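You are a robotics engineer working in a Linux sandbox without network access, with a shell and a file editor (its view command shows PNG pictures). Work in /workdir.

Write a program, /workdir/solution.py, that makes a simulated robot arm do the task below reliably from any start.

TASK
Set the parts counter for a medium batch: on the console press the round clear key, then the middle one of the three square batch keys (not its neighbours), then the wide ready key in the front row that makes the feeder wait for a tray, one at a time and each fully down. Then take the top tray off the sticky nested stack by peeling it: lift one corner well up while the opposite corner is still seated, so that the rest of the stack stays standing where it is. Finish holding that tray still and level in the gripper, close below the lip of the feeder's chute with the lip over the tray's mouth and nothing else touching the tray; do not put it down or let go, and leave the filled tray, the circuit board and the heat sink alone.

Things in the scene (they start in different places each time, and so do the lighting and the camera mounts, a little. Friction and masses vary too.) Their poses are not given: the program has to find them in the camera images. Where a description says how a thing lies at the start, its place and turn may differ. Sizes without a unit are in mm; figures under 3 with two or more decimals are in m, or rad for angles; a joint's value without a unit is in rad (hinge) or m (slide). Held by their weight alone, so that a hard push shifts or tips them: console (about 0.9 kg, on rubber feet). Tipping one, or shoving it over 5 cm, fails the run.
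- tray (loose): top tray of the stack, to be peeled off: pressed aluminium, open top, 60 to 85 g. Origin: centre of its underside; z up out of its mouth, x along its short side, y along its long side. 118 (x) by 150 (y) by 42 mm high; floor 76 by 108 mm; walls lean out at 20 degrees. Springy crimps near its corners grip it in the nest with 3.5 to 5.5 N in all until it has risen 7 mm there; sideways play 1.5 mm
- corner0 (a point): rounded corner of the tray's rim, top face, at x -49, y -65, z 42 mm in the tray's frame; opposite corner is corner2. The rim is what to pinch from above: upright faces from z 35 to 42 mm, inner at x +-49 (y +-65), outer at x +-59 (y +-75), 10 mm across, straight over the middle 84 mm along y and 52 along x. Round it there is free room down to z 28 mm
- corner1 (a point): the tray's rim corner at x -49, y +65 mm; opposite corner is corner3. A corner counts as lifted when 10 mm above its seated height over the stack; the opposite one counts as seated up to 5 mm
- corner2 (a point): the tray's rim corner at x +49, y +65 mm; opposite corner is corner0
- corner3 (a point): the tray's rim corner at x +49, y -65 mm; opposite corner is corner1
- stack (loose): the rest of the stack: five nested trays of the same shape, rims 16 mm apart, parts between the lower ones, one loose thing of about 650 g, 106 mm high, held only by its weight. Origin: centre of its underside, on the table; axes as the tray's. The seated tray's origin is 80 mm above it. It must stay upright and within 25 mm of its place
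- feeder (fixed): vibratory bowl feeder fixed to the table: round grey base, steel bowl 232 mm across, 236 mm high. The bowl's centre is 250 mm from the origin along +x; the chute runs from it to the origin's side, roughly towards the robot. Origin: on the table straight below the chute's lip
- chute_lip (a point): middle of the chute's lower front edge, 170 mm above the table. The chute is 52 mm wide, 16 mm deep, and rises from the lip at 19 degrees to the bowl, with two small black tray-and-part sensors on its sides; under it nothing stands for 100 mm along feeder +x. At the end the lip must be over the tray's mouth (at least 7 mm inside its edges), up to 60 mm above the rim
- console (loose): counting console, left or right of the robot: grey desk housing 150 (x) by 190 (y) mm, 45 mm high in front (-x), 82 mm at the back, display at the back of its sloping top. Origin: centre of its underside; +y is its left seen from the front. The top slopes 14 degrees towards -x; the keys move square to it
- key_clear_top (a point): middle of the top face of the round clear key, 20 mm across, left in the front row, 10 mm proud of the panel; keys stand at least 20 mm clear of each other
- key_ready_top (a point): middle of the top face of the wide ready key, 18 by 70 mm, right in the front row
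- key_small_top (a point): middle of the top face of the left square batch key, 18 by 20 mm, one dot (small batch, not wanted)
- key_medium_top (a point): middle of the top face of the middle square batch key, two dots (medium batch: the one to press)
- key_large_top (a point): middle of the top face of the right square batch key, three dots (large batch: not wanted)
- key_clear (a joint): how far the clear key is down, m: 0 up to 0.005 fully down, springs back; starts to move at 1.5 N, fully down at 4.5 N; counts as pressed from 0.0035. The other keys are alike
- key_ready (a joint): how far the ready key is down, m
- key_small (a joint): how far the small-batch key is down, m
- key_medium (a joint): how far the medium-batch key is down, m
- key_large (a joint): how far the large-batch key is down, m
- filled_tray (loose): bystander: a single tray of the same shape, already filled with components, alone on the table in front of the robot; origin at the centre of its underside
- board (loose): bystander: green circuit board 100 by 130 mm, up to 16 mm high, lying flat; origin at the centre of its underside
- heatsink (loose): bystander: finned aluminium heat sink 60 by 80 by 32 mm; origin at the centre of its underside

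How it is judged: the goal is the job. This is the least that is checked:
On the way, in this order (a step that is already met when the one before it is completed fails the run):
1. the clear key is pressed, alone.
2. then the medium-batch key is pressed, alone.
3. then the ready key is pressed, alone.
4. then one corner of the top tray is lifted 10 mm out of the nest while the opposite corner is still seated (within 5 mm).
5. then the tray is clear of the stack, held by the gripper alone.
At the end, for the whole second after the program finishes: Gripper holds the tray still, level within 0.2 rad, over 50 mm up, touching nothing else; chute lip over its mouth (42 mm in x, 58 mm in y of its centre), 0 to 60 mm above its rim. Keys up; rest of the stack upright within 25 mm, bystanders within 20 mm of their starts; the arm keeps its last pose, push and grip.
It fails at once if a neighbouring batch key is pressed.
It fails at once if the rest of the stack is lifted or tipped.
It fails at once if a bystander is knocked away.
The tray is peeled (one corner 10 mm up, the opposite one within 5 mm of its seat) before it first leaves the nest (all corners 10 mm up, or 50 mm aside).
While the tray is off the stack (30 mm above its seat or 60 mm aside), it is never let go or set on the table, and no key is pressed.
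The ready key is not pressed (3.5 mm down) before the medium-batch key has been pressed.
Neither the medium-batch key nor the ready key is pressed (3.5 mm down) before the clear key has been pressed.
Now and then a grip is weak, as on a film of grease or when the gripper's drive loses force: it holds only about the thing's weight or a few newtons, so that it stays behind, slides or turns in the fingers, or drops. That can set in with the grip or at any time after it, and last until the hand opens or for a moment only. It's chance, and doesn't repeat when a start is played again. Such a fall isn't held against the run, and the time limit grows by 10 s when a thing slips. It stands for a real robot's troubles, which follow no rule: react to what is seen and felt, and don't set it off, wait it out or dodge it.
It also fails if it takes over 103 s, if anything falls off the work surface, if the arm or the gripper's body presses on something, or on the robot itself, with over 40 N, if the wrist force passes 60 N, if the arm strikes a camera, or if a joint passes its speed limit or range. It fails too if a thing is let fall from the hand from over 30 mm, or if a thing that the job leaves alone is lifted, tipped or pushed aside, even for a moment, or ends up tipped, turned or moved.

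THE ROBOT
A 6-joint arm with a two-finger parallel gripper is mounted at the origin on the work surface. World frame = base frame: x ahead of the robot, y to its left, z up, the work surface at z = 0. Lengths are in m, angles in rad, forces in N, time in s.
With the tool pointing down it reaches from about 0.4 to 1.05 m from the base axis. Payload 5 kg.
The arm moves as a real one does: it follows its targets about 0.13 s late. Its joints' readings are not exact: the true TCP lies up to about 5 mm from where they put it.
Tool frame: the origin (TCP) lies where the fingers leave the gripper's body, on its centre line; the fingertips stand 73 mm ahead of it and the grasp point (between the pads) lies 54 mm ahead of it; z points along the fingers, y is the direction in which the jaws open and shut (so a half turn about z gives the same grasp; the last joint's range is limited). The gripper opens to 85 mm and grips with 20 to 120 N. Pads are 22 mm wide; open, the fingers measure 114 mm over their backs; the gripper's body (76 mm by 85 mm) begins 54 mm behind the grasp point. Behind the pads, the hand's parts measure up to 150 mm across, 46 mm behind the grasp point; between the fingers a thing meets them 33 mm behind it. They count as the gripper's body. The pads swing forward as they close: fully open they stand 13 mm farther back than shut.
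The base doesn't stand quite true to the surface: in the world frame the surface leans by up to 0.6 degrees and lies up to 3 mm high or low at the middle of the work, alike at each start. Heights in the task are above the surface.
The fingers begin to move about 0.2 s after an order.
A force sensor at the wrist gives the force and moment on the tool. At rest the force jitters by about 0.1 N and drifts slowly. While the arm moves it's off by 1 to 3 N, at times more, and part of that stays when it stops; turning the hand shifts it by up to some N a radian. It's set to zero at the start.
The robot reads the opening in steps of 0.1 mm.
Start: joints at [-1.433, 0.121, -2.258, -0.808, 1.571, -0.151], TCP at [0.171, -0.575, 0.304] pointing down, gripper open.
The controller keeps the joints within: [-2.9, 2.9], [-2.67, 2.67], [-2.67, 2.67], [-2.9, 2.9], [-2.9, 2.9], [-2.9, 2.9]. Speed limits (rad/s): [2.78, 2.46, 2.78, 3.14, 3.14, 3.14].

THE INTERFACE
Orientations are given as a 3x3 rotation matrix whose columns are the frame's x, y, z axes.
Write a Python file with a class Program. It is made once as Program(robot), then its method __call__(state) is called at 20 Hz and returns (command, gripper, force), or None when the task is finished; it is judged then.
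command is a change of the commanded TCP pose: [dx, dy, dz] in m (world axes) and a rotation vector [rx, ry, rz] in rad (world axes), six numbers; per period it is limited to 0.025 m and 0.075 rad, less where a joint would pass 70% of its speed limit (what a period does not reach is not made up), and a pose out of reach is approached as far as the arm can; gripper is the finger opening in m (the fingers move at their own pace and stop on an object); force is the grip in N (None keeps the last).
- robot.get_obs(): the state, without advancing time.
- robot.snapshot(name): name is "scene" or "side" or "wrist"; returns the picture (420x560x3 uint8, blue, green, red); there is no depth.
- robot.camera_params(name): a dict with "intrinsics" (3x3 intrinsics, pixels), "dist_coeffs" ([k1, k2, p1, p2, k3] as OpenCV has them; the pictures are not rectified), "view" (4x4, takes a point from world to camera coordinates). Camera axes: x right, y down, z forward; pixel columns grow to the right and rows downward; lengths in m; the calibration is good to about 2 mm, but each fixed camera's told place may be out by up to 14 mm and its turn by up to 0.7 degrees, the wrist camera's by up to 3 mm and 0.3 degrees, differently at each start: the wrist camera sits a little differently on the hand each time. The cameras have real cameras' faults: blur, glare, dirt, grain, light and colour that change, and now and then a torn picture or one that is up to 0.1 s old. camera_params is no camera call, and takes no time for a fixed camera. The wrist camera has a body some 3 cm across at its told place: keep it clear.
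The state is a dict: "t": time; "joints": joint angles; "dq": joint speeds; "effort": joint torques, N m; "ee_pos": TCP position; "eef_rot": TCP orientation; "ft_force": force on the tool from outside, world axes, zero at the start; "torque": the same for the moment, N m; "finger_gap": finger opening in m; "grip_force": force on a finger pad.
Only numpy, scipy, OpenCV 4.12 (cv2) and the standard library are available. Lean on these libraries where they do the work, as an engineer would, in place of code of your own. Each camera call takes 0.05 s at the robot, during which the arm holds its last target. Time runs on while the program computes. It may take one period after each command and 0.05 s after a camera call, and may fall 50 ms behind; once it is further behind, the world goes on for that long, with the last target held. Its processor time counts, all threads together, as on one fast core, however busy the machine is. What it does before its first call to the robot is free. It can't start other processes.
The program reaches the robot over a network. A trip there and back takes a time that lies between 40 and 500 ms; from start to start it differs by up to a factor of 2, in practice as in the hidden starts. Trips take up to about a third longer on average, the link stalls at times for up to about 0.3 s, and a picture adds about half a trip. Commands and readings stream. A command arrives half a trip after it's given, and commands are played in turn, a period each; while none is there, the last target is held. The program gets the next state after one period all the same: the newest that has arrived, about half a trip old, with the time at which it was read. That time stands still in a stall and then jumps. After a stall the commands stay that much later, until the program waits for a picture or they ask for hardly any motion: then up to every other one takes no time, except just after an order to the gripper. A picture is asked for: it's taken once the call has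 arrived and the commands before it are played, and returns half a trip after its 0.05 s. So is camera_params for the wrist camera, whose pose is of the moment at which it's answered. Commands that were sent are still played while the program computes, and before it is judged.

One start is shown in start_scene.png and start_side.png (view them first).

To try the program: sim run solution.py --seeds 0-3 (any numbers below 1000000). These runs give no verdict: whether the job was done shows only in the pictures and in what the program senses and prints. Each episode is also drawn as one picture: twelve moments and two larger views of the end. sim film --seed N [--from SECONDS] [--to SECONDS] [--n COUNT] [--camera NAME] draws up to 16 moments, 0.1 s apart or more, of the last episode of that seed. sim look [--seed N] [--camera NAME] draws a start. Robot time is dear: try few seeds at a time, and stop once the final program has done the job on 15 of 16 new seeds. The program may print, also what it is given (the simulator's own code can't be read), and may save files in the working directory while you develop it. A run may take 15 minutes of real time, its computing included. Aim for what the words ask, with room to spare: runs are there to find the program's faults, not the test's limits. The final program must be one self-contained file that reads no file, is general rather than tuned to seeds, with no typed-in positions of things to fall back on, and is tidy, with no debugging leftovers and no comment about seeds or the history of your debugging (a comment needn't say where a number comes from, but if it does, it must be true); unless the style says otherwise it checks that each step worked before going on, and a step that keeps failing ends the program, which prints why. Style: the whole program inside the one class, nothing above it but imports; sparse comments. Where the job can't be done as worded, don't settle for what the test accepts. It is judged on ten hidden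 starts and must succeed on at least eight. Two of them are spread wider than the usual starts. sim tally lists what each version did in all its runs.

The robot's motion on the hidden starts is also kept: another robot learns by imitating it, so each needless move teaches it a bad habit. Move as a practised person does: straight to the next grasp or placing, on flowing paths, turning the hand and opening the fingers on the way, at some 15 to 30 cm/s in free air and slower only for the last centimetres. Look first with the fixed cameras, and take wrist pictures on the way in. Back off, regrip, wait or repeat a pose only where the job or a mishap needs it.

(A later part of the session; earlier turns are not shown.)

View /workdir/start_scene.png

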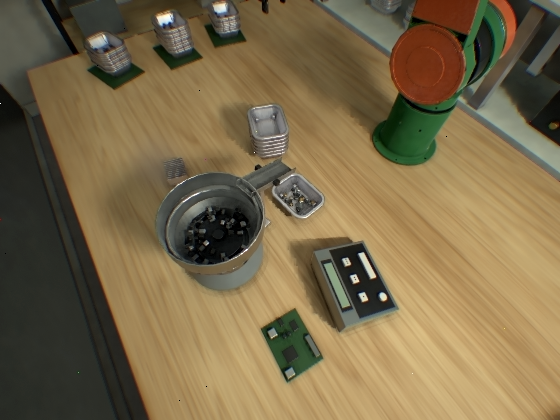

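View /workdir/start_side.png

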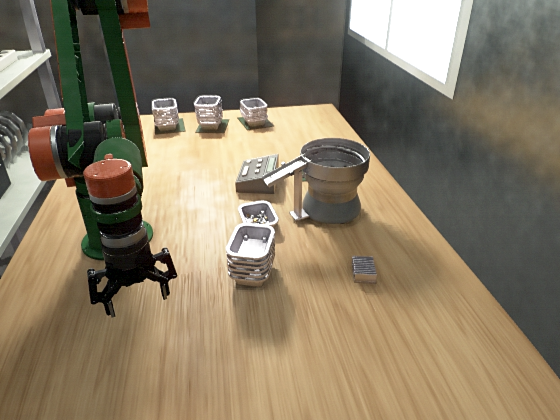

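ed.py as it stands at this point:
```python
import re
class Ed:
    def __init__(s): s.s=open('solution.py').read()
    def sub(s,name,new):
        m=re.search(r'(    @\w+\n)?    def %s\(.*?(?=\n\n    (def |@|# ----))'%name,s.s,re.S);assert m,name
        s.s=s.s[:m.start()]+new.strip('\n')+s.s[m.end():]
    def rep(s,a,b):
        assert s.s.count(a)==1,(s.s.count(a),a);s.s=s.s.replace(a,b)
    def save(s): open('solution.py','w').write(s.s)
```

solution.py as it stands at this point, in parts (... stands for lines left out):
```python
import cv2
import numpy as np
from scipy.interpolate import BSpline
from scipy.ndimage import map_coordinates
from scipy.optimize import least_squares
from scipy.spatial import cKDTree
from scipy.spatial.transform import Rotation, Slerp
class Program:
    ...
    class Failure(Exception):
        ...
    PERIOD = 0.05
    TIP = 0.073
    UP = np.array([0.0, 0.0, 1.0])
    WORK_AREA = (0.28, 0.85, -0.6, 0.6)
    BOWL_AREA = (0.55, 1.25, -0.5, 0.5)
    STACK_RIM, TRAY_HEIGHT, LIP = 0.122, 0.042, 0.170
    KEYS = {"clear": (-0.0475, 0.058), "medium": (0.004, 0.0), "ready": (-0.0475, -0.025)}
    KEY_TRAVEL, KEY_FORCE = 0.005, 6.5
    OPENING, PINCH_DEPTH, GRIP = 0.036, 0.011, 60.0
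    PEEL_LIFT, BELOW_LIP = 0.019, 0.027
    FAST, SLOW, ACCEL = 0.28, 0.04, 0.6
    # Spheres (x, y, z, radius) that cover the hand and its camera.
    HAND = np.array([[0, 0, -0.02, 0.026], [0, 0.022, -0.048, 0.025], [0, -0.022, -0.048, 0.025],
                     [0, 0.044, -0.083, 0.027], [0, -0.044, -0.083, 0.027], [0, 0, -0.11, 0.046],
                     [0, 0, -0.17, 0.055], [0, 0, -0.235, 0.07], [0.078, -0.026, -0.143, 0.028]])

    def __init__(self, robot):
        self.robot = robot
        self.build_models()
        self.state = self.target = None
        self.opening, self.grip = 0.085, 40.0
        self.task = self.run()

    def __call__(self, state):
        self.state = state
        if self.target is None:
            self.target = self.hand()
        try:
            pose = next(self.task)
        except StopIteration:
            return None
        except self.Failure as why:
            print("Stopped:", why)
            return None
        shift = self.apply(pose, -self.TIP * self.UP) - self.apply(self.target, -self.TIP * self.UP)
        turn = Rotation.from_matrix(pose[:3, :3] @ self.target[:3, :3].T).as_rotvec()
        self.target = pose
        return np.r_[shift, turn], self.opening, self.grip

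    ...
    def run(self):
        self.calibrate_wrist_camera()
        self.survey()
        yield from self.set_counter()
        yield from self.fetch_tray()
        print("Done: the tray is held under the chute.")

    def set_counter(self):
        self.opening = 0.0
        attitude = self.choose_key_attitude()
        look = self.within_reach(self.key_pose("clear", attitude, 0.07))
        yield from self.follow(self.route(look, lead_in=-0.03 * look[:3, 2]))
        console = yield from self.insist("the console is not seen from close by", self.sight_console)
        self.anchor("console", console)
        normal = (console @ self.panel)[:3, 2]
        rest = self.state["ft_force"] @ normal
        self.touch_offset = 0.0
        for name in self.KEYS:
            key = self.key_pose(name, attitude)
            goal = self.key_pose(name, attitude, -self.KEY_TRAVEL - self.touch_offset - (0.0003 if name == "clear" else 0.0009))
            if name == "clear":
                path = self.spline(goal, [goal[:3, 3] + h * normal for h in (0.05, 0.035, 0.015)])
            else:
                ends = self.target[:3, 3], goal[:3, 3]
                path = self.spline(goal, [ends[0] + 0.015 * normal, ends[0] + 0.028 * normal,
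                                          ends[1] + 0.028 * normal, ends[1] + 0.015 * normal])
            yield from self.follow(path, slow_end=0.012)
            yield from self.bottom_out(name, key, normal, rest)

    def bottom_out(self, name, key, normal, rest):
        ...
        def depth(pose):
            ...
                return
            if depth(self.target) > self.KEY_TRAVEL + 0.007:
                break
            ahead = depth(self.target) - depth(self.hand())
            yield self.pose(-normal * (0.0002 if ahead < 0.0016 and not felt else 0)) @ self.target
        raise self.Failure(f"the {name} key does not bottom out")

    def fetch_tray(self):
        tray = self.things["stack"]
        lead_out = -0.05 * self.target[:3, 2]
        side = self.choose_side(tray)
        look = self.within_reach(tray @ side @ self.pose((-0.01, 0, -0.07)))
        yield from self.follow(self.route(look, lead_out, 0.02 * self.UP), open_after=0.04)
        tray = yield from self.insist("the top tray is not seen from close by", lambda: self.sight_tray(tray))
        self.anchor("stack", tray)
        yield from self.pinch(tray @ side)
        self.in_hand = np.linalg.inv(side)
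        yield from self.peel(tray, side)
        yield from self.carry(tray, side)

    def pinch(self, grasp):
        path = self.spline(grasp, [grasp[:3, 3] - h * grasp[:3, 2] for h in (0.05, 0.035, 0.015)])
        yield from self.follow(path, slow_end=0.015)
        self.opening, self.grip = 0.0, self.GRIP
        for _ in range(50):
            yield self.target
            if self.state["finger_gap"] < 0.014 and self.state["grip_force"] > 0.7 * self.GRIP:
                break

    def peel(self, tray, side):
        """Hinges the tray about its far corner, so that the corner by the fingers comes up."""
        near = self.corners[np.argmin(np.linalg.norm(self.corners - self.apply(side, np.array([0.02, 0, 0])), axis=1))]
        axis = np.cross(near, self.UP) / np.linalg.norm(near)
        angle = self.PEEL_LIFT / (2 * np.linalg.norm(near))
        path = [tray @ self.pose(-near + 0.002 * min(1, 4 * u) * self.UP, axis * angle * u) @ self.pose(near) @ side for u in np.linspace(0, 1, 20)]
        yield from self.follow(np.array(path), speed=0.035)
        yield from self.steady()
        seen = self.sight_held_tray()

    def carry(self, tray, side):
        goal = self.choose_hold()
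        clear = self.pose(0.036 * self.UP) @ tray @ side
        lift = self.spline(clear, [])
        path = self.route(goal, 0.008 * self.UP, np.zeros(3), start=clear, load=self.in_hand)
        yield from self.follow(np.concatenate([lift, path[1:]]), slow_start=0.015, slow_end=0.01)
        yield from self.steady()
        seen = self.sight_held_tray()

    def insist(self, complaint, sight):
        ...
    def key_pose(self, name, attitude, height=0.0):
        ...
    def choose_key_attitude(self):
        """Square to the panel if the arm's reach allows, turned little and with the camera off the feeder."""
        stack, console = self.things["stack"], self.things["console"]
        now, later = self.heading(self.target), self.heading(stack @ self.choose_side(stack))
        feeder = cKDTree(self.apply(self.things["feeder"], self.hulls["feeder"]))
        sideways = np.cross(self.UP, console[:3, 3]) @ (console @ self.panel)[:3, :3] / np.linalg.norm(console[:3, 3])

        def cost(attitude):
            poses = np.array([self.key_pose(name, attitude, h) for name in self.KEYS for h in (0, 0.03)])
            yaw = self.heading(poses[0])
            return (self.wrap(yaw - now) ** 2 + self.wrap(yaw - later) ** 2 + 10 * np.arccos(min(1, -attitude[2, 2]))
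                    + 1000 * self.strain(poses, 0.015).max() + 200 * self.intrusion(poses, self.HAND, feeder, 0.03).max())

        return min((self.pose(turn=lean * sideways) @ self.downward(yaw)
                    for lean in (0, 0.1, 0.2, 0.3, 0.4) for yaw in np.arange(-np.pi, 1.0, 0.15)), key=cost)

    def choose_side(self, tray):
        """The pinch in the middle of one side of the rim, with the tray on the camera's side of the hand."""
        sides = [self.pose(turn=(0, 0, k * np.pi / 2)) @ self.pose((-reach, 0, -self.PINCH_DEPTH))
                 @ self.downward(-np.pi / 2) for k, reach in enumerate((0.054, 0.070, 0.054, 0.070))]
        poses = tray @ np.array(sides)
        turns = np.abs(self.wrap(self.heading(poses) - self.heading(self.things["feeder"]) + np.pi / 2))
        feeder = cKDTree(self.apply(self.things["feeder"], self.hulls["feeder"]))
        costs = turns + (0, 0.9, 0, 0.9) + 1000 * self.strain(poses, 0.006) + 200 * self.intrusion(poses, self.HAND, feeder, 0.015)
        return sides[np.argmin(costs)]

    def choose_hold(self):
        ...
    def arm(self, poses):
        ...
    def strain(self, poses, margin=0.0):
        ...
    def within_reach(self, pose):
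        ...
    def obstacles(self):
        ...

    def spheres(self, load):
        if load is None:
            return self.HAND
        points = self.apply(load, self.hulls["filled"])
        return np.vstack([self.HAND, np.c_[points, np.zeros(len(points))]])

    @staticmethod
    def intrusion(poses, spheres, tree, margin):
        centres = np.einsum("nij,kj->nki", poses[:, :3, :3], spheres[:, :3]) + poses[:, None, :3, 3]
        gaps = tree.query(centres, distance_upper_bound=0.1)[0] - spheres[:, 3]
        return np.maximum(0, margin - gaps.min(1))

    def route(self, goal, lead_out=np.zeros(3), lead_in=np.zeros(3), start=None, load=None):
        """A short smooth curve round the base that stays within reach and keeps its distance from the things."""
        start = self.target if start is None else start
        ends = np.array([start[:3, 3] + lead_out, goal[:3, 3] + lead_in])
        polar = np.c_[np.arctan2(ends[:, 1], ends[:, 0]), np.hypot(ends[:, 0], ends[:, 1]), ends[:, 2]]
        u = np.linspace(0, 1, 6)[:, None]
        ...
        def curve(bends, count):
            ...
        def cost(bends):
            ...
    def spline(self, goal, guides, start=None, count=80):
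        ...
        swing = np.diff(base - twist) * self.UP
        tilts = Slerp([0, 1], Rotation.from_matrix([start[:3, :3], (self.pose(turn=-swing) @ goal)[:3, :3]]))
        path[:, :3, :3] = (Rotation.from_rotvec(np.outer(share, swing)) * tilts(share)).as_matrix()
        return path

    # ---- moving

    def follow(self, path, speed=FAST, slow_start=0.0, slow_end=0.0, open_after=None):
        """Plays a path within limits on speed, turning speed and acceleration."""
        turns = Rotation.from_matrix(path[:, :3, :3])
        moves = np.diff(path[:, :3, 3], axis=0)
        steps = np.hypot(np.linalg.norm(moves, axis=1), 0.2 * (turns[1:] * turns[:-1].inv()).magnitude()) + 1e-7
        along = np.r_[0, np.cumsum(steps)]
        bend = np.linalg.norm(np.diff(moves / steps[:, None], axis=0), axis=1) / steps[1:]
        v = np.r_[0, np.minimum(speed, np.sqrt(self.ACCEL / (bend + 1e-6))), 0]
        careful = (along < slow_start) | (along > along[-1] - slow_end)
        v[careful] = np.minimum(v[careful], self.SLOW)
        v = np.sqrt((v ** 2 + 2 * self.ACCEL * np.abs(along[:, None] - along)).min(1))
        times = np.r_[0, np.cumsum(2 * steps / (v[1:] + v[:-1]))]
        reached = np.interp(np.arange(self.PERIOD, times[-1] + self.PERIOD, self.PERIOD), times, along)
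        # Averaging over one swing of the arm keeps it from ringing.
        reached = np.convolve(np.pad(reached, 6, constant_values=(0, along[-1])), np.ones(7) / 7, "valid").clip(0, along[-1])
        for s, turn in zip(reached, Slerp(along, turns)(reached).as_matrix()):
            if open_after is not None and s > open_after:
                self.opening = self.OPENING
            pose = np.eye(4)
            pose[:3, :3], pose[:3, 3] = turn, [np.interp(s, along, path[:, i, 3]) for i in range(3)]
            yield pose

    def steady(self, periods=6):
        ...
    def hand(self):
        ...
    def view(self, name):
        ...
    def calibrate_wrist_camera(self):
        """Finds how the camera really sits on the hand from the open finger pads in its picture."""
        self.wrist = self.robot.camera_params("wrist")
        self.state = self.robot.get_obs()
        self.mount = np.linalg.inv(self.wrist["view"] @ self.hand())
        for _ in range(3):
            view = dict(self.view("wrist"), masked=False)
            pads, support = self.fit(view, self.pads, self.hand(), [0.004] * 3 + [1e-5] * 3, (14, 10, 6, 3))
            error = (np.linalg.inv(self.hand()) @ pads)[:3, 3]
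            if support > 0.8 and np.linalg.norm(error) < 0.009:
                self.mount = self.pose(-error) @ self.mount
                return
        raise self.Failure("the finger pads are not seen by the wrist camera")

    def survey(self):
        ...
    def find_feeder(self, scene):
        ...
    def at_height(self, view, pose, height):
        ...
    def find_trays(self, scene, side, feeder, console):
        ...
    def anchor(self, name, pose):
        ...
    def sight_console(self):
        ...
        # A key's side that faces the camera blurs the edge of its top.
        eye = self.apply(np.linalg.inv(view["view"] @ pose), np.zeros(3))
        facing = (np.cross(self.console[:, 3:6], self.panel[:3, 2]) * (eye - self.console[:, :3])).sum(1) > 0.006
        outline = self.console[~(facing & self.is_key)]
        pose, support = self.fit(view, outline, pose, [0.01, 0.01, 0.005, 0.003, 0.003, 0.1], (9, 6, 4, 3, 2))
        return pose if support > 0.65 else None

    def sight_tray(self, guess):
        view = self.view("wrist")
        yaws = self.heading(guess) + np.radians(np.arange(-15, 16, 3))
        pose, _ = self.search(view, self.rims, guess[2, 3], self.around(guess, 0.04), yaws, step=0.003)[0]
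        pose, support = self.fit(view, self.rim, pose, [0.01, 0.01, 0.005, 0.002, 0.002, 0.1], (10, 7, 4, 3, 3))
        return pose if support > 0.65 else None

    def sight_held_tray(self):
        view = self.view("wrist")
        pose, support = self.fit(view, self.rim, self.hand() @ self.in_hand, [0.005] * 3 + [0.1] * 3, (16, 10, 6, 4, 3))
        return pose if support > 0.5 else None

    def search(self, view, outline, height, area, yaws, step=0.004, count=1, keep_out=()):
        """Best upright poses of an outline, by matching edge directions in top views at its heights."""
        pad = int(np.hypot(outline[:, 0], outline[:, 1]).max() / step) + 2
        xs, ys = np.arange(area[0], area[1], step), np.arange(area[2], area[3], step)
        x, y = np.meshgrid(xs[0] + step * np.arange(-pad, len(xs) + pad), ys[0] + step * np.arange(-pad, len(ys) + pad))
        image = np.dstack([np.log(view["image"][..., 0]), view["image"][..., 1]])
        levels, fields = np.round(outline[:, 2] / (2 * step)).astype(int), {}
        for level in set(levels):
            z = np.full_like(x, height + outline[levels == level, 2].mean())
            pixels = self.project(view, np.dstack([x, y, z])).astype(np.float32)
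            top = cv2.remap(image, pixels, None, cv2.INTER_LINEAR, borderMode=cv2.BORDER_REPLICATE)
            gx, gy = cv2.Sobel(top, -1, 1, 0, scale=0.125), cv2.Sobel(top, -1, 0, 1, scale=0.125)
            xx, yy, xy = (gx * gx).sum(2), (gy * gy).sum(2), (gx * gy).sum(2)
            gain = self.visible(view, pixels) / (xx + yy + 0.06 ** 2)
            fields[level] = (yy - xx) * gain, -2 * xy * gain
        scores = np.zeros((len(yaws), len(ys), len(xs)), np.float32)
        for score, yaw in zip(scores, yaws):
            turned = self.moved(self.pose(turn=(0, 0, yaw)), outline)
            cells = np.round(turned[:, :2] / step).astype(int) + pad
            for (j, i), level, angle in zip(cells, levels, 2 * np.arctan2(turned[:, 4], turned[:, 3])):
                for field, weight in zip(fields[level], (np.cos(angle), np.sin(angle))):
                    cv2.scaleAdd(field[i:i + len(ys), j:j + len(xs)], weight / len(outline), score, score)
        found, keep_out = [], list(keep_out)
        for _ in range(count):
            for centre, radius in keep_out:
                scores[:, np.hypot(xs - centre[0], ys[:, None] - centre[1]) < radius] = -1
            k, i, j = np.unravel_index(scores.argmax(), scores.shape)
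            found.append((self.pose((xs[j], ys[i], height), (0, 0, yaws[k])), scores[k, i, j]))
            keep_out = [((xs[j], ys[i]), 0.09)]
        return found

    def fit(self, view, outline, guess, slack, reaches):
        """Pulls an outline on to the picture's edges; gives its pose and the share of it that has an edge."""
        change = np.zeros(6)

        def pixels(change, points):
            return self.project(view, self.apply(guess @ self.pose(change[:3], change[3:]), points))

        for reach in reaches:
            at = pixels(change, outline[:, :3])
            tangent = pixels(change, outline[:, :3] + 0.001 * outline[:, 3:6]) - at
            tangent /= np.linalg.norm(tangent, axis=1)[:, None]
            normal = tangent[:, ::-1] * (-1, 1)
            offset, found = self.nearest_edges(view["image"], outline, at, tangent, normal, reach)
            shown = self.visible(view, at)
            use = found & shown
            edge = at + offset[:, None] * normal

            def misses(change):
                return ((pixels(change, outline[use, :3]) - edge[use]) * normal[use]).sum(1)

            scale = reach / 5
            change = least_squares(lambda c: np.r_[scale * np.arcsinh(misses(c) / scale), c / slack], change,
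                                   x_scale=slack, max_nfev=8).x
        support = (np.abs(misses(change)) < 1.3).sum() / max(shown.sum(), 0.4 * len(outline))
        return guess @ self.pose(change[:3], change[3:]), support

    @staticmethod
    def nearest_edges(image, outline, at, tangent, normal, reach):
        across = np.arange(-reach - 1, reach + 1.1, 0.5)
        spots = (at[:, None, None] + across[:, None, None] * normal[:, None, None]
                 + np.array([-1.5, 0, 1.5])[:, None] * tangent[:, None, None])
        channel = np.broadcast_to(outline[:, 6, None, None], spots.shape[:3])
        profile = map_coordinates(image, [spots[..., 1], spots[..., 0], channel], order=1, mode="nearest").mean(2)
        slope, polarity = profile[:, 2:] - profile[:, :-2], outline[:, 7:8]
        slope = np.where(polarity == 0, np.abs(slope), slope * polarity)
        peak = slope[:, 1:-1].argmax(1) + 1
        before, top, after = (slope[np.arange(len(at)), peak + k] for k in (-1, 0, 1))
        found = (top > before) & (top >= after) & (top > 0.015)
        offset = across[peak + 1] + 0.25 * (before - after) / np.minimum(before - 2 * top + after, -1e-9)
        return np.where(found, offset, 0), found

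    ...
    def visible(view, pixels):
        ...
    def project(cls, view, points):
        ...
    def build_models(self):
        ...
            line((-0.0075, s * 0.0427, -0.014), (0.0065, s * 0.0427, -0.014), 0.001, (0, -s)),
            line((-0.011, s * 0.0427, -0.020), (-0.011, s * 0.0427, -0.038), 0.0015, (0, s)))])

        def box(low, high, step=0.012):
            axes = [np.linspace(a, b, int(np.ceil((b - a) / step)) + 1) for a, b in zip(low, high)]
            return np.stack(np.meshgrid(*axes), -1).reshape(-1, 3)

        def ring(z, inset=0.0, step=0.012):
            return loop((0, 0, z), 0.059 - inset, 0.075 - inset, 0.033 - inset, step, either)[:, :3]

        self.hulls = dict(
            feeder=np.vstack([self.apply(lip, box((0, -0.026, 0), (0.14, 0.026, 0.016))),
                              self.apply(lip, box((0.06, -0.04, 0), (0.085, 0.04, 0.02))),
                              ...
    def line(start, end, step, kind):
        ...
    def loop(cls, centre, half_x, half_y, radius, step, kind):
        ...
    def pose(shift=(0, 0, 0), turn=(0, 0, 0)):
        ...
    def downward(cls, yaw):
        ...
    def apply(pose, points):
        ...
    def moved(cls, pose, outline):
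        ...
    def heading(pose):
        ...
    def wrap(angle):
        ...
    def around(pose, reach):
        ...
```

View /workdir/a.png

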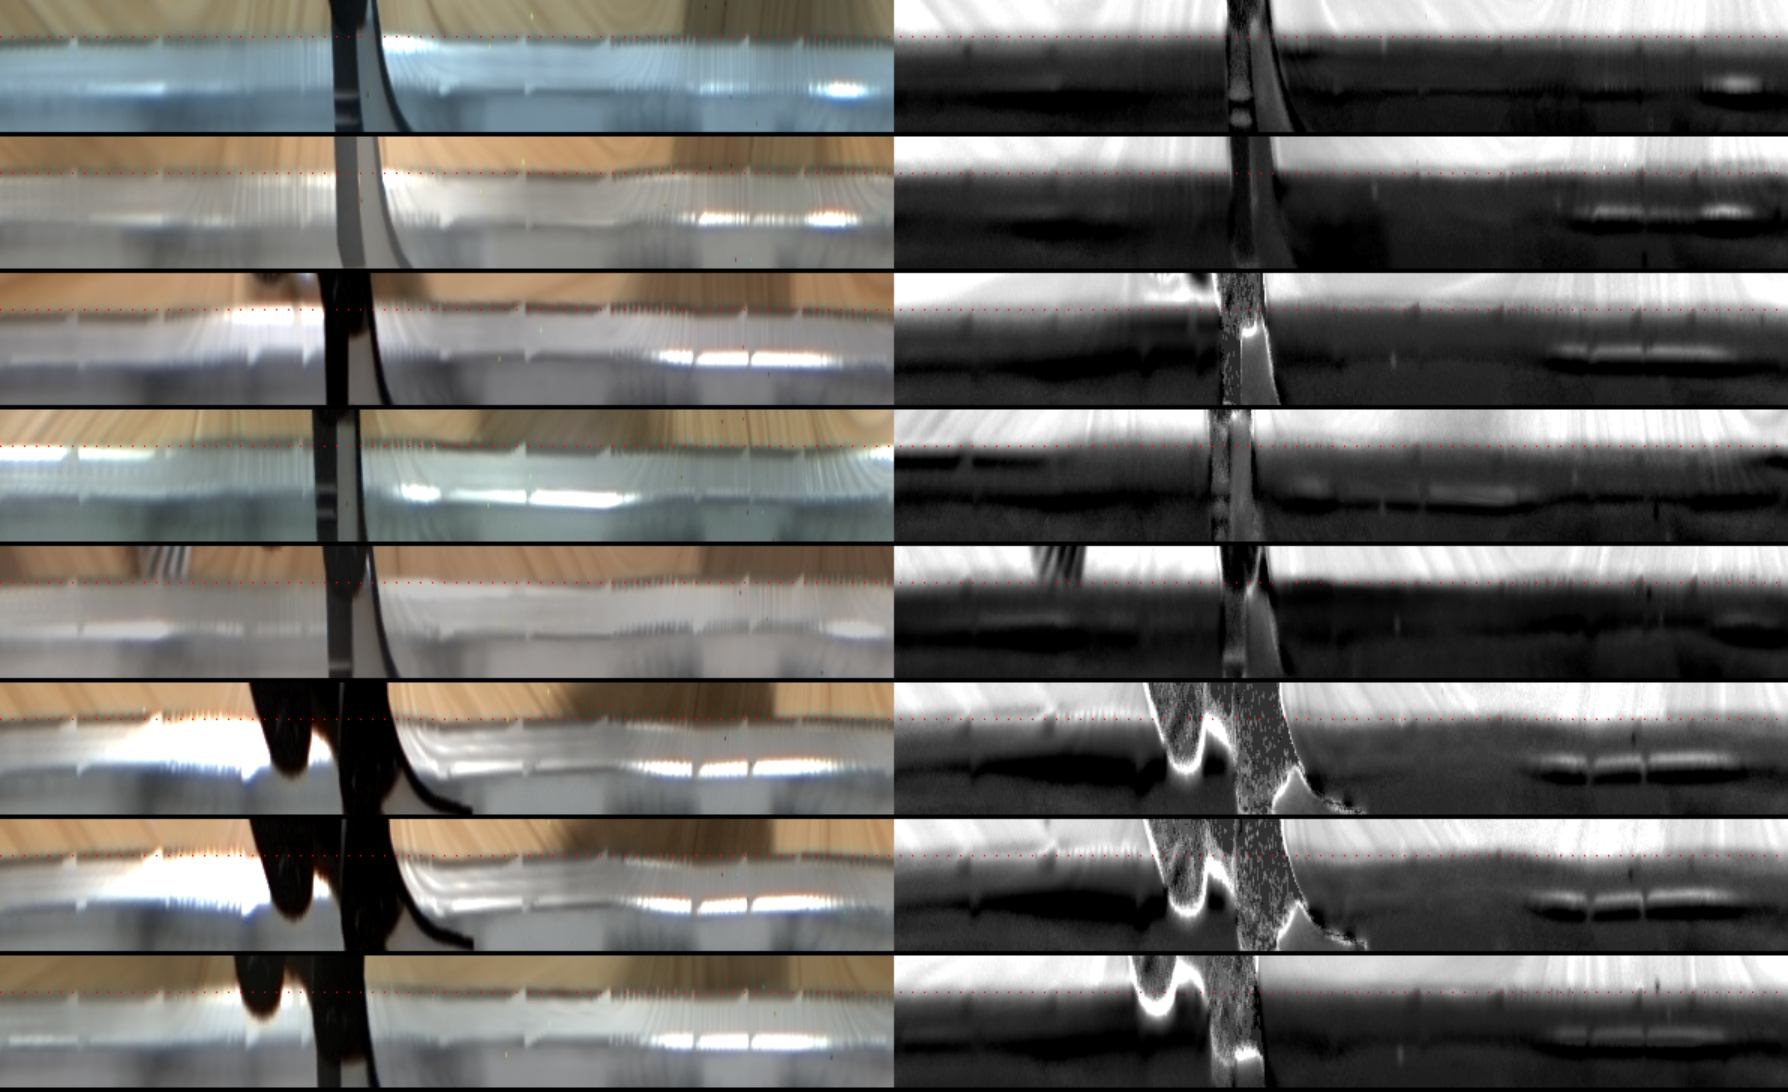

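```bash
cd /workdir; python3 - <<'E'
from ed import Ed
e=Ed()
e.sub('fetch_tray','''
    def fetch_tray(self):
        tray, untouched = self.things["stack"], True
        for _ in range(5):
            side = self.choose_side(tray)
            look = self.within_reach(tray @ side @ self.pose((-0.01, 0, -0.07)))
            backing = min(0.05, 0.4 * np.linalg.norm(look[:3, 3] - self.target[:3, 3]))
            yield from self.follow(self.route(look, -backing * self.target[:3, 2], 0.3 * backing * self.UP), open_after=0.04)
            tray = yield from self.insist(self.sight_tray, tray, untouched)
            if untouched:
                if tray is None:
                    raise self.Failure("the top tray is not seen from close by")
                self.anchor("stack", tray)
                untouched = False
            if tray is not None and (yield from self.take(tray, side)) and (yield from self.deliver()):
                return
            tray = yield from self.retrace(tray is None)
        raise self.Failure("the tray keeps slipping")

    def take(self, tray, side):
        """Pinches the rim and, in the nest, peels the tray loose. False if it has not come along."""
        grasp, self.in_hand = tray @ side, np.linalg.inv(side)
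        self.last_seen = tray
        path = self.spline(grasp, [grasp[:3, 3] - h * grasp[:3, 2] for h in (0.05, 0.035, 0.015)])
        yield from self.follow(path, slow_end=0.015)
        self.opening = 0.0
        yield from self.wait_for(lambda: self.state["grip_force"] > 0.8 * self.GRIP or self.state["finger_gap"] < 0.003, 36)
        yield self.target
        if self.gripped() and (not self.over_stack(tray) or (yield from self.peel(tray, side))):
            return True
        yield from self.release()
        return False
''')
e.sub('pinch','''
    def release(self):
        self.opening = self.OPENING
        yield from self.wait_for(lambda: self.state["finger_gap"] > 0.6 * self.OPENING, 40)
''')
e.sub('peel','''
    def peel(self, tray, side):
        """Hinges the tray about its far corner so that the one by the fingers comes up, and checks that it did."""
        near = min(self.corners, key=lambda corner: np.linalg.norm(corner - self.apply(side, np.array([-0.02, 0, 0]))))
        turn = np.cross(near, self.UP) * self.PEEL_LIFT / (2 * near @ near)
        path = [tray @ self.pose(0.002 * min(1, 4 * u) * self.UP - near, turn * u) @ self.pose(near) @ side
                for u in np.linspace(0, 1, 20)]
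        if not (yield from self.follow(np.array(path), speed=0.04, guarded=True)):
            return False
        seen = yield from self.insist(self.sight_held_tray)
        if seen is None or not self.gripped() or self.tilt(np.linalg.inv(self.in_hand) @ seen) > 0.09:
            return False
        return (self.apply(self.hand() @ seen, near) - self.apply(tray, near))[2] > 0.012
''')
e.sub('carry','''
    def deliver(self):
        """Carries the tray under the lip, levelling it if it has turned. False once it is out of the hand."""
        for _ in range(4):
            goal = self.choose_hold()
            if self.strain(goal) > 0:
                break
            arrived = yield from self.carry(goal, guarded=True)
            seen = yield from self.insist(self.sight_held_tray)
            if self.state["finger_gap"] < 0.003:
                yield from self.release()
                return False
            if seen is None:
                raise self.Failure("the tray is between the fingers but cannot be made out")
            tray = self.hand() @ seen
            drift = np.linalg.norm((tray - goal @ self.in_hand)[:3, 3])
            if arrived and self.gripped() and self.tilt(tray) < 0.1 and drift < 0.012:
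                return True
            self.in_hand = seen
            if not self.gripped() or self.tilt(seen @ self.downward(0)) > 0.45:
                break
        yield from self.put_back()
        return False

    def carry(self, goal, guarded):
        """Lifts the tray out of the nest or off the table if need be, and takes it on to the goal."""
        tray, seat = self.target @ self.in_hand, self.things["stack"]
        if self.over_stack(tray) and tray[2, 3] < seat[2, 3] + 0.03:
            clear = self.pose((*tray[:2, 3], seat[2, 3] + self.CLEAR), (0, 0, self.heading(tray))) @ np.linalg.inv(self.in_hand)
        else:
            clear = self.pose(max(0, 0.115 - tray[2, 3]) * self.UP) @ self.target
        lifting = clear[2, 3] > self.target[2, 3] + 0.001
        path = self.route(goal, 0.008 * lifting * self.UP, start=clear if lifting else self.target, load=self.in_hand)
        if lifting:
            path = np.concatenate([self.spline(clear, []), path[1:]])
        return (yield from self.follow(path, slow_start=0.01 * lifting, slow_end=0.008, guarded=guarded))

    def put_back(self):
        """Sets a badly held tray back into the nest, the one place where it may be let go."""
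        seat, pinch = self.things["stack"], np.linalg.inv(self.in_hand)
        options = [seat @ self.pose(self.CLEAR * self.UP, (0, 0, yaw)) @ pinch for yaw in (0, np.pi)]
        above = min(options, key=lambda pose: 1000 * self.strain(pose) + abs(self.arm(pose)[1] - self.arm(self.target)[1]))
        if self.strain(above) > 0.005:
            raise self.Failure("the tray has turned too far in the fingers to be put back")
        if not self.over_stack(self.target @ self.in_hand):
            yield from self.carry(above, guarded=False)
            seen = yield from self.insist(self.sight_held_tray)
            self.in_hand = self.in_hand if seen is None else seen
        if self.state["finger_gap"] > 0.003:
            nested = self.pose((0.014 - self.CLEAR) * self.UP) @ above @ np.linalg.inv(self.in_hand @ pinch) @ np.eye(4)
            nested = self.pose((0.014 - self.CLEAR) * self.UP) @ above @ np.linalg.inv(pinch) @ np.linalg.inv(self.in_hand)
            yield from self.follow(self.spline(nested, []), speed=self.SLOW)
            yield from self.steady()
        yield from self.release()

    def retrace(self, missing):
        """Where to look for the tray after a mishap: on the stack if it was lost there, else where it is seen from above."""
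        if not missing and self.over_stack(self.last_seen):
            return self.things["stack"]
        place = self.last_seen[:3, 3].copy()
        for shift in (0.0, 0.09, -0.09):
            attitude = self.downward(np.arctan2(place[1], place[0]) - np.pi / 2)
            above = self.within_reach(self.pose((*place[:2], 0.27)) @ attitude @ self.pose((shift, 0.05, 0)))
            yield from self.follow(self.route(above, 0.5 * max(0, 0.27 - self.target[2, 3]) * self.UP))
            yield from self.steady()
            tray = self.sight_fallen_tray(place)
            if tray is not None:
                return tray
        raise self.Failure("the fallen tray is not found lying mouth up")

    def gripped(self):
        return 0.003 < self.state["finger_gap"] < 0.014 and self.state["grip_force"] > 0.6 * self.GRIP

    def over_stack(self, tray):
        offset = tray[:3, 3] - self.things["stack"][:3, 3]
        return np.hypot(*offset[:2]) < 0.025
''')
e.rep("            nested = self.pose((0.014 - self.CLEAR) * self.UP) @ above @ np.linalg.inv(self.in_hand @ pinch) @ np.eye(4)\n","")
e.sub('insist','''
    def insist(self, sight, *arguments):
        """Lets the arm come to rest and looks, again if the picture is no good."""
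        for pause in (6, 2, 2):
            yield from self.steady(pause)
            pose = sight(*arguments)
            if pose is not None:
                return pose
''')
e.rep('''yield from self.insist("the console is not seen from close by", self.sight_console)
''','''yield from self.insist(self.sight_console)
        if console is None:
            raise self.Failure("the console is not seen from close by")
''')
e.rep("self.opening, self.grip = 0.085, 40.0","self.opening = 0.085")
e.rep("self.opening, self.grip\n","self.opening, self.GRIP\n")
e.rep("PEEL_LIFT, BELOW_LIP = 0.019, 0.027","PEEL_LIFT, CLEAR, BELOW_LIP = 0.020, 0.038, 0.023")
e.rep('''        feeder = cKDTree(self.apply(self.things["feeder"], self.hulls["feeder"]))
        costs = turns + (0, 0.9, 0, 0.9) + 1000 * self.strain(poses, 0.006) + 200 * self.intrusion(poses, self.HAND, feeder, 0.015)
''','''        tree = self.obstacles("stack" if self.over_stack(tray) else None)
        costs = turns + (0, 0.9, 0, 0.9)
        for height in (0, 0.05, 0.1):
            above = poses @ self.pose((0, 0, -height))
            costs += 1000 * self.strain(above, 0.004) * (height < 0.1) + 100 * self.intrusion(above, self.HAND, tree, 0.015)
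''')
e.sub('obstacles','''
    def obstacles(self, but=None):
        return cKDTree(np.vstack([self.apply(pose, self.hulls[name]) for name, pose in self.things.items() if name != but]))
''')
e.rep('''slow_end=0.0, open_after=None):
        """Plays a path within limits on speed, turning speed and acceleration."""''','''slow_end=0.0, open_after=None, guarded=False):
        """Plays a path within limits on speed and acceleration. Guarded, it brakes when the grip gives and returns False."""''')
e.rep('''        for s, turn in zip(reached, Slerp(along, turns)(reached).as_matrix()):
            if open_after is not None and s > open_after:
                self.opening = self.OPENING
            pose = np.eye(4)
            pose[:3, :3], pose[:3, 3] = turn, [np.interp(s, along, path[:, i, 3]) for i in range(3)]
            yield pose
''','''        slerp, gap = Slerp(along, turns), self.state["finger_gap"]

        def pose_at(s):
            s = min(s, along[-1])
            return self.pose([np.interp(s, along, path[:, i, 3]) for i in range(3)], slerp(s).as_rotvec())

        for s, stride in zip(reached, np.diff(reached, prepend=0)):
            if open_after is not None and s > open_after:
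                self.opening = self.OPENING
            yield pose_at(s)
            if self.opening == 0 and self.state["finger_gap"] > 0.003 and self.in_hand is not None:
                self.last_seen = self.hand() @ self.in_hand
            if guarded and (not self.gripped() or abs(self.state["finger_gap"] - gap) > 0.0018):
                for share in np.cumsum((0.75, 0.5, 0.25)):
                    yield pose_at(s + share * stride)
                return False
        return True

    def wait_for(self, condition, periods):
        for _ in range(periods):
            yield self.target
            if condition():
                return
''')
e.rep('''            if self.opening == 0 and self.state["finger_gap"] > 0.003 and self.in_hand is not None:
                self.last_seen = self.hand() @ self.in_hand
''','')
e.rep('''        self.state = state
        if self.target is None:
            self.target = self.hand()
''','''        self.state = state
        if self.target is None:
            self.target = self.hand()
        if self.in_hand is not None and self.opening == 0 and state["finger_gap"] > 0.003:
            self.last_seen = self.hand() @ self.in_hand
''')
e.rep("self.state = self.target = None","self.state = self.target = self.in_hand = self.last_seen = None")
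e.rep("        self.last_seen = tray\n","")
e.sub('view','''
    def view(self, name, masked=True):
        """A picture as brightness and redness, with its camera's calibration and the part that nothing hides."""
        picture = cv2.medianBlur(self.robot.snapshot(name), 3).astype(np.float32) + 8
        self.state = self.robot.get_obs()
        brightness = cv2.GaussianBlur(picture.mean(2) / 100, (0, 0), 0.75)
        colour = cv2.GaussianBlur(picture, (0, 0), 1.6 if name == "wrist" else 0.8)
        clear = np.zeros(brightness.shape, np.uint8)
        clear[3:-3, 3:-3] = 1
        if name == "wrist":
            view = dict(self.wrist, view=np.linalg.inv(self.hand() @ self.mount))
            if masked:
                cv2.fillPoly(clear, [self.FINGERS], 0)
                self.hide_feeder(view, clear, self.things["feeder"])
        else:
            view = self.robot.camera_params(name)
        return dict(view, image=np.dstack([brightness, np.log(colour[..., 2] / colour[..., 0])]), clear=clear)

    def hide_feeder(self, view, clear, feeder):
        points = self.apply(feeder, self.hulls["feeder"])
        points = points[points[:, 2] > 0.15]
        depths = self.apply(view["view"], points)[:, 2]
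        for pixel, depth in zip(self.project(view, points[depths > 0.05]), depths[depths > 0.05]):
            cv2.circle(clear, pixel.astype(int).tolist(), int(view["intrinsics"][0, 0] * 0.009 / depth), 0, -1)
''')
e.rep('''    def __init__(self, robot):''','''    # Where the fingers are in the wrist picture.
    FINGERS = np.array([(85, 420), (185, 312), (245, 312), (250, 254), (410, 254), (450, 305), (560, 320), (560, 420)], np.int32)

    def __init__(self, robot):''')
e.rep('dict(self.view("wrist"), masked=False)','self.view("wrist", masked=False)')
e.rep('''                return
        raise self.Failure("the finger pads are not seen by the wrist camera")''','''                return
        print("The finger pads are not seen; the wrist camera's told place is used.")''')
e.sub('visible','''
    @staticmethod
    def visible(view, pixels):
        rows, columns = view["clear"].shape
        u, v = np.moveaxis(pixels.astype(int), -1, 0)
        return view["clear"][v.clip(0, rows - 1), u.clip(0, columns - 1)] > 0
''')
e.rep("gain = self.visible(view, pixels) / (xx + yy + 0.06 ** 2)","gain = self.visible(view, pixels) / (xx + yy + 0.06 ** 2)")
e.sub('sight_tray','''
    def sight_tray(self, guess, level):
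        view, attitude = self.view("wrist"), self.pose(-guess[:3, 3]) @ guess
        place, _ = self.search(view, self.moved(attitude, self.rims), guess[2, 3], self.around(guess, 0.04),
                               np.radians(np.arange(-15, 16, 3)), step=0.003)[0]
        lean = 0.002 if level else 0.03
        tray, support = self.fit(view, self.rim, place @ attitude, [0.01, 0.01, 0.008, lean, lean, 0.1], (12, 9, 6, 4, 4))
        return tray if support > 0.55 and (level or self.is_the_tray(view, tray)) else None

    def sight_fallen_tray(self, place):
        """Tries level and leaning rims round the place of the fall."""
        view, area = self.view("wrist"), self.around(self.pose(place), 0.18)
        lies = [(height, (0, 0, 0)) for height in (self.TRAY_HEIGHT, 0.07, self.STACK_RIM)]
        lies += [(0.042 + 0.06 * lean, lean * np.array(axis)) for lean in (0.25, 0.5) for axis in ((1, 0, 0), (0, 1, 0))]
        fits = []
        for height, lean in lies:
            yaws = np.radians(np.arange(0, 360 if np.any(lean) else 180, 10))
            outline = self.moved(self.pose(turn=lean), self.rims[::2])
            for guess, _ in self.search(view, outline, height, area, yaws, step=0.005, count=3):
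                tray, support = self.fit(view, self.rim, guess @ self.pose(turn=lean), [0.02] * 3 + [0.15] * 3, (10, 7, 4, 3))
                if support > 0.55 and self.is_the_tray(view, tray):
                    fits.append((support, tray))
        return max(fits, key=lambda fit: fit[0])[1] if fits else None

    def is_the_tray(self, view, tray):
        """Whether a rim is that of an empty tray lying mouth up, and not the top of the bare stack."""
        if self.over_stack(tray) and tray[2, 3] < self.things["stack"][2, 3] - 0.008:
            return False
        pixels = self.project(view, self.apply(tray, self.floor))
        shades = np.log(map_coordinates(view["image"][..., 0], pixels.T[::-1], order=1, mode="nearest"))
        shown = self.visible(view, pixels)
        clutter = np.abs(np.diff(shades))[shown[1:] & shown[:-1]]
        return tray[2, 3] > 0.026 and self.tilt(tray) < 0.8 and len(clutter) > 20 and np.median(clutter) < 0.06
''')
e.sub('sight_held_tray','''
    def sight_held_tray(self):
        """The tray's pose in the hand: as last known, or else turned about the pinch."""
        view, hand = self.view("wrist"), self.hand()
        if self.state["finger_gap"] < 0.003:
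            return self.in_hand
        turns = [(droop, swing, 0) for droop in (-0.15, 0, 0.15, 0.3, 0.5, 0.7) for swing in (-0.3, -0.15, 0, 0.15, 0.3)]
        pivot = self.pose((0, 0, -0.005))
        best, most = None, 0.55
        for turn in sorted(turns, key=np.linalg.norm):
            guess = hand @ pivot @ self.pose(turn=turn) @ np.linalg.inv(pivot) @ self.in_hand
            tray, support = self.fit(view, self.rim, guess, [0.005] * 3 + [0.06] * 3, (16, 10, 6, 4, 4))
            in_hand = np.linalg.inv(hand) @ tray
            pinched = np.linalg.norm(self.apply(in_hand, self.rim[:, :3]), axis=1).min() < 0.018
            if pinched and support > most:
                best, most = in_hand, support
            if most > 0.72:
                break
        return best
''')
e.rep('''        def ring(z''','''        self.floor = box((-0.024, -0.036, -0.04), (0.024, 0.036, -0.04), 0.005)

        def ring(z''')
e.rep('''    @staticmethod
    def wrap(''','''    @staticmethod
    def tilt(pose):
        return np.arccos(np.clip(pose[2, 2], -1, 1))

    @staticmethod
    def wrap(''')
e.rep("10 * np.arccos(min(1, -attitude[2, 2]))","10 * (np.pi - self.tilt(attitude))")
e.rep("(np.abs(misses(change)) < 1.3)","(np.abs(misses(change)) < 0.25 + 0.5 * reaches[-1])")
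e.rep("(top > 0.015)","(top > 0.012)")
e.save()
E
cat > re.py.tmp <<'E'
E
rm re.py.tmp
cat > replay.py <<'E'
import pickle,numpy as np,cv2,glob,sys,time
from scipy.spatial.transform import Rotation
from solution import Program
np.set_printoptions(precision=1,suppress=True,linewidth=160)
class Fake:
    def snapshot(s,n): return s.im
    def get_obs(s): return s.st
    def camera_params(s,n): return s.par[n]
def load(f):
    L=pickle.load(open(f,'rb'));R=Fake();R.par=L['par'];P=Program(R);P.mount=L['mount'];P.wrist=L['par']['wrist'];P.things=L['things'];return L,R,P
if __name__=='__main__':
 for f in sorted(glob.glob('log/r_*'))[2:]:
  L,R,P=load(f);print(f);fit=P.fit;sups=[]
  def ff(*a):
    r=fit(*a);sups.append(round(float(r[1]),2));return r
  P.fit=ff;done=set()
  for who,i,view,_,g,p,sup in L['fits']:
    if i in done: continue
    done.add(i)
    _,R.im,R.st=L['pics'][i];P.state=R.st;sups.clear()
    if who=='sight_tray':
        a=P.sight_tray(g,True);b=P.sight_tray(g,False);v=P.view('wrist')
        def clut(t):
            px=P.project(v,P.apply(t,P.floor));from scipy.ndimage import map_coordinates
            sh=np.log(map_coordinates(v['image'][...,0],px.T[::-1],order=1,mode='nearest'));return np.median(np.abs(np.diff(sh)))
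        print(' tray',sups,a[:3,3]*1e3,None if b is None else ((np.linalg.inv(a)@b)[:3,3]*1e3,np.degrees(Rotation.from_matrix((np.linalg.inv(a)@b)[:3,:3]).as_rotvec())),'%.3f'%clut(a))
    if who=='sight_held_tray':
        P.in_hand=np.linalg.inv(P.hand())@g;t=time.process_time();a=P.sight_held_tray()
        if a is None: print(' held none',sups);continue
        d=np.linalg.inv(P.in_hand)@a;print(' held',sups,d[:3,3]*1e3,np.degrees(Rotation.from_matrix(d[:3,:3]).as_rotvec()),'%.3f'%(time.process_time()-t))
E
python3 replay.py
```

```text
log/r_2229071.pkl
 tray [1.0, 1.0] [ 531.7 -341.1  116.7] (array([ 0. , -0.2, -0. ]), array([0.6, 0.2, 0.1])) 0.017
 held [1.0] [-0.   0.4 -2.6] [0.5 0.3 0.1] 0.039
 held [0.97] [ 0.1  0.5 -2.6] [0.3 0.6 0.1] 0.038
log/r_2229840.pkl
 tray [0.99, 0.97] [ 587.2 -245.   116.3] (array([ 0.1, -0.3, -0.3]), array([0.8, 0.2, 0.2])) 0.016
 held [1.0] [ 0.5 -1.  -2.3] [-0.   2.3 -0.3] 0.043
 held [1.0] [ 0.2 -0.6 -1.6] [ 0.5  2.  -0.1] 0.039
log/r_2229848.pkl
 tray [1.0, 1.0] [ 517.9 -223.1  118.3] (array([-0.2, -0. , -0.3]), array([-0.1, -0.6, -0. ])) 0.014
 held [1.0] [-0.1 -0.4 -3.1] [ 0.8 -0.7 -0.2] 0.044
 held [0.93] [ 0.2 -0.2 -1.7] [0.7 1.2 0.2] 0.043
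log/r_2229856.pkl
 tray [1.0, 1.0] [ 552.6 -273.8  117.3] (array([ 0. , -0.2, -0. ]), array([0.9, 0.2, 0.1])) 0.057
 held [0.96] [-0.3 -0.3 -7.4] [ 5.6  1.6 -0.2] 0.044
 held [0.66, 0.66, 0.66, 0.66, 0.66, 0.66, 0.66, 0.66, 0.51, 0.66, 0.51, 0.51, 0.61, 0.66, 0.69, 0.51, 0.53, 0.48, 0.69, 0.35, 0.51, 0.51, 0.37, 0.53, 0.32, 0.51, 0.51, 0.45, 0.53, 0.03] [-3.6 -3.7  4.6] [18.2 -6.9  1.4] 1.119
log/r_2229906.pkl
 tray [0.97, 0.97] [ 523.  -312.   116.6] (array([ 0.1, -0.1,  0.3]), array([0.5, 0.6, 0.1])) 0.027
 held [] [0. 0. 0.] [ 0. -0.  0.] 0.011
 held [] [0. 0. 0.] [ 0.  0. -0.] 0.010
log/r_2230110.pkl
 tray [1.0, 1.0] [456.2 256.4 120.7] (array([0.1, 0.1, 0.5]), array([-1.3,  0.4, -0.4])) 0.025
 tray [1.0, 1.0] [456.2 256.  120.6] (array([0.2, 0.2, 0.8]), array([-1.4,  0.7, -0.4])) 0.022
 held [0.91] [ 0.   1.1 -3.4] [-1.9  1.4 -0. ] 0.050
 held [0.97] [ 0.   1.3 -2.6] [ 0.2 -0.4 -0.6] 0.045
log/r_2230130.pkl
 tray [0.99, 0.99] [ 523.7 -359.4  116.2] (array([-0.3, -0.1, -0.5]), array([ 1. , -1.1,  0.2])) 0.020
 held [0.98] [-0.2  0.  -2.8] [ 0.4 -0.5  0. ] 0.038
 held [0.71, 0.71, 0.71, 0.72, 0.56, 0.49, 0.68, 0.71, 0.55, 0.74] [ 0.8 -1.   1.9] [5.2 2.2 0.2] 0.370
/workdir/solution.py:634: RuntimeWarning: invalid value encountered in divide
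  tangent /= np.linalg.norm(tangent, axis=1)[:, None]
```

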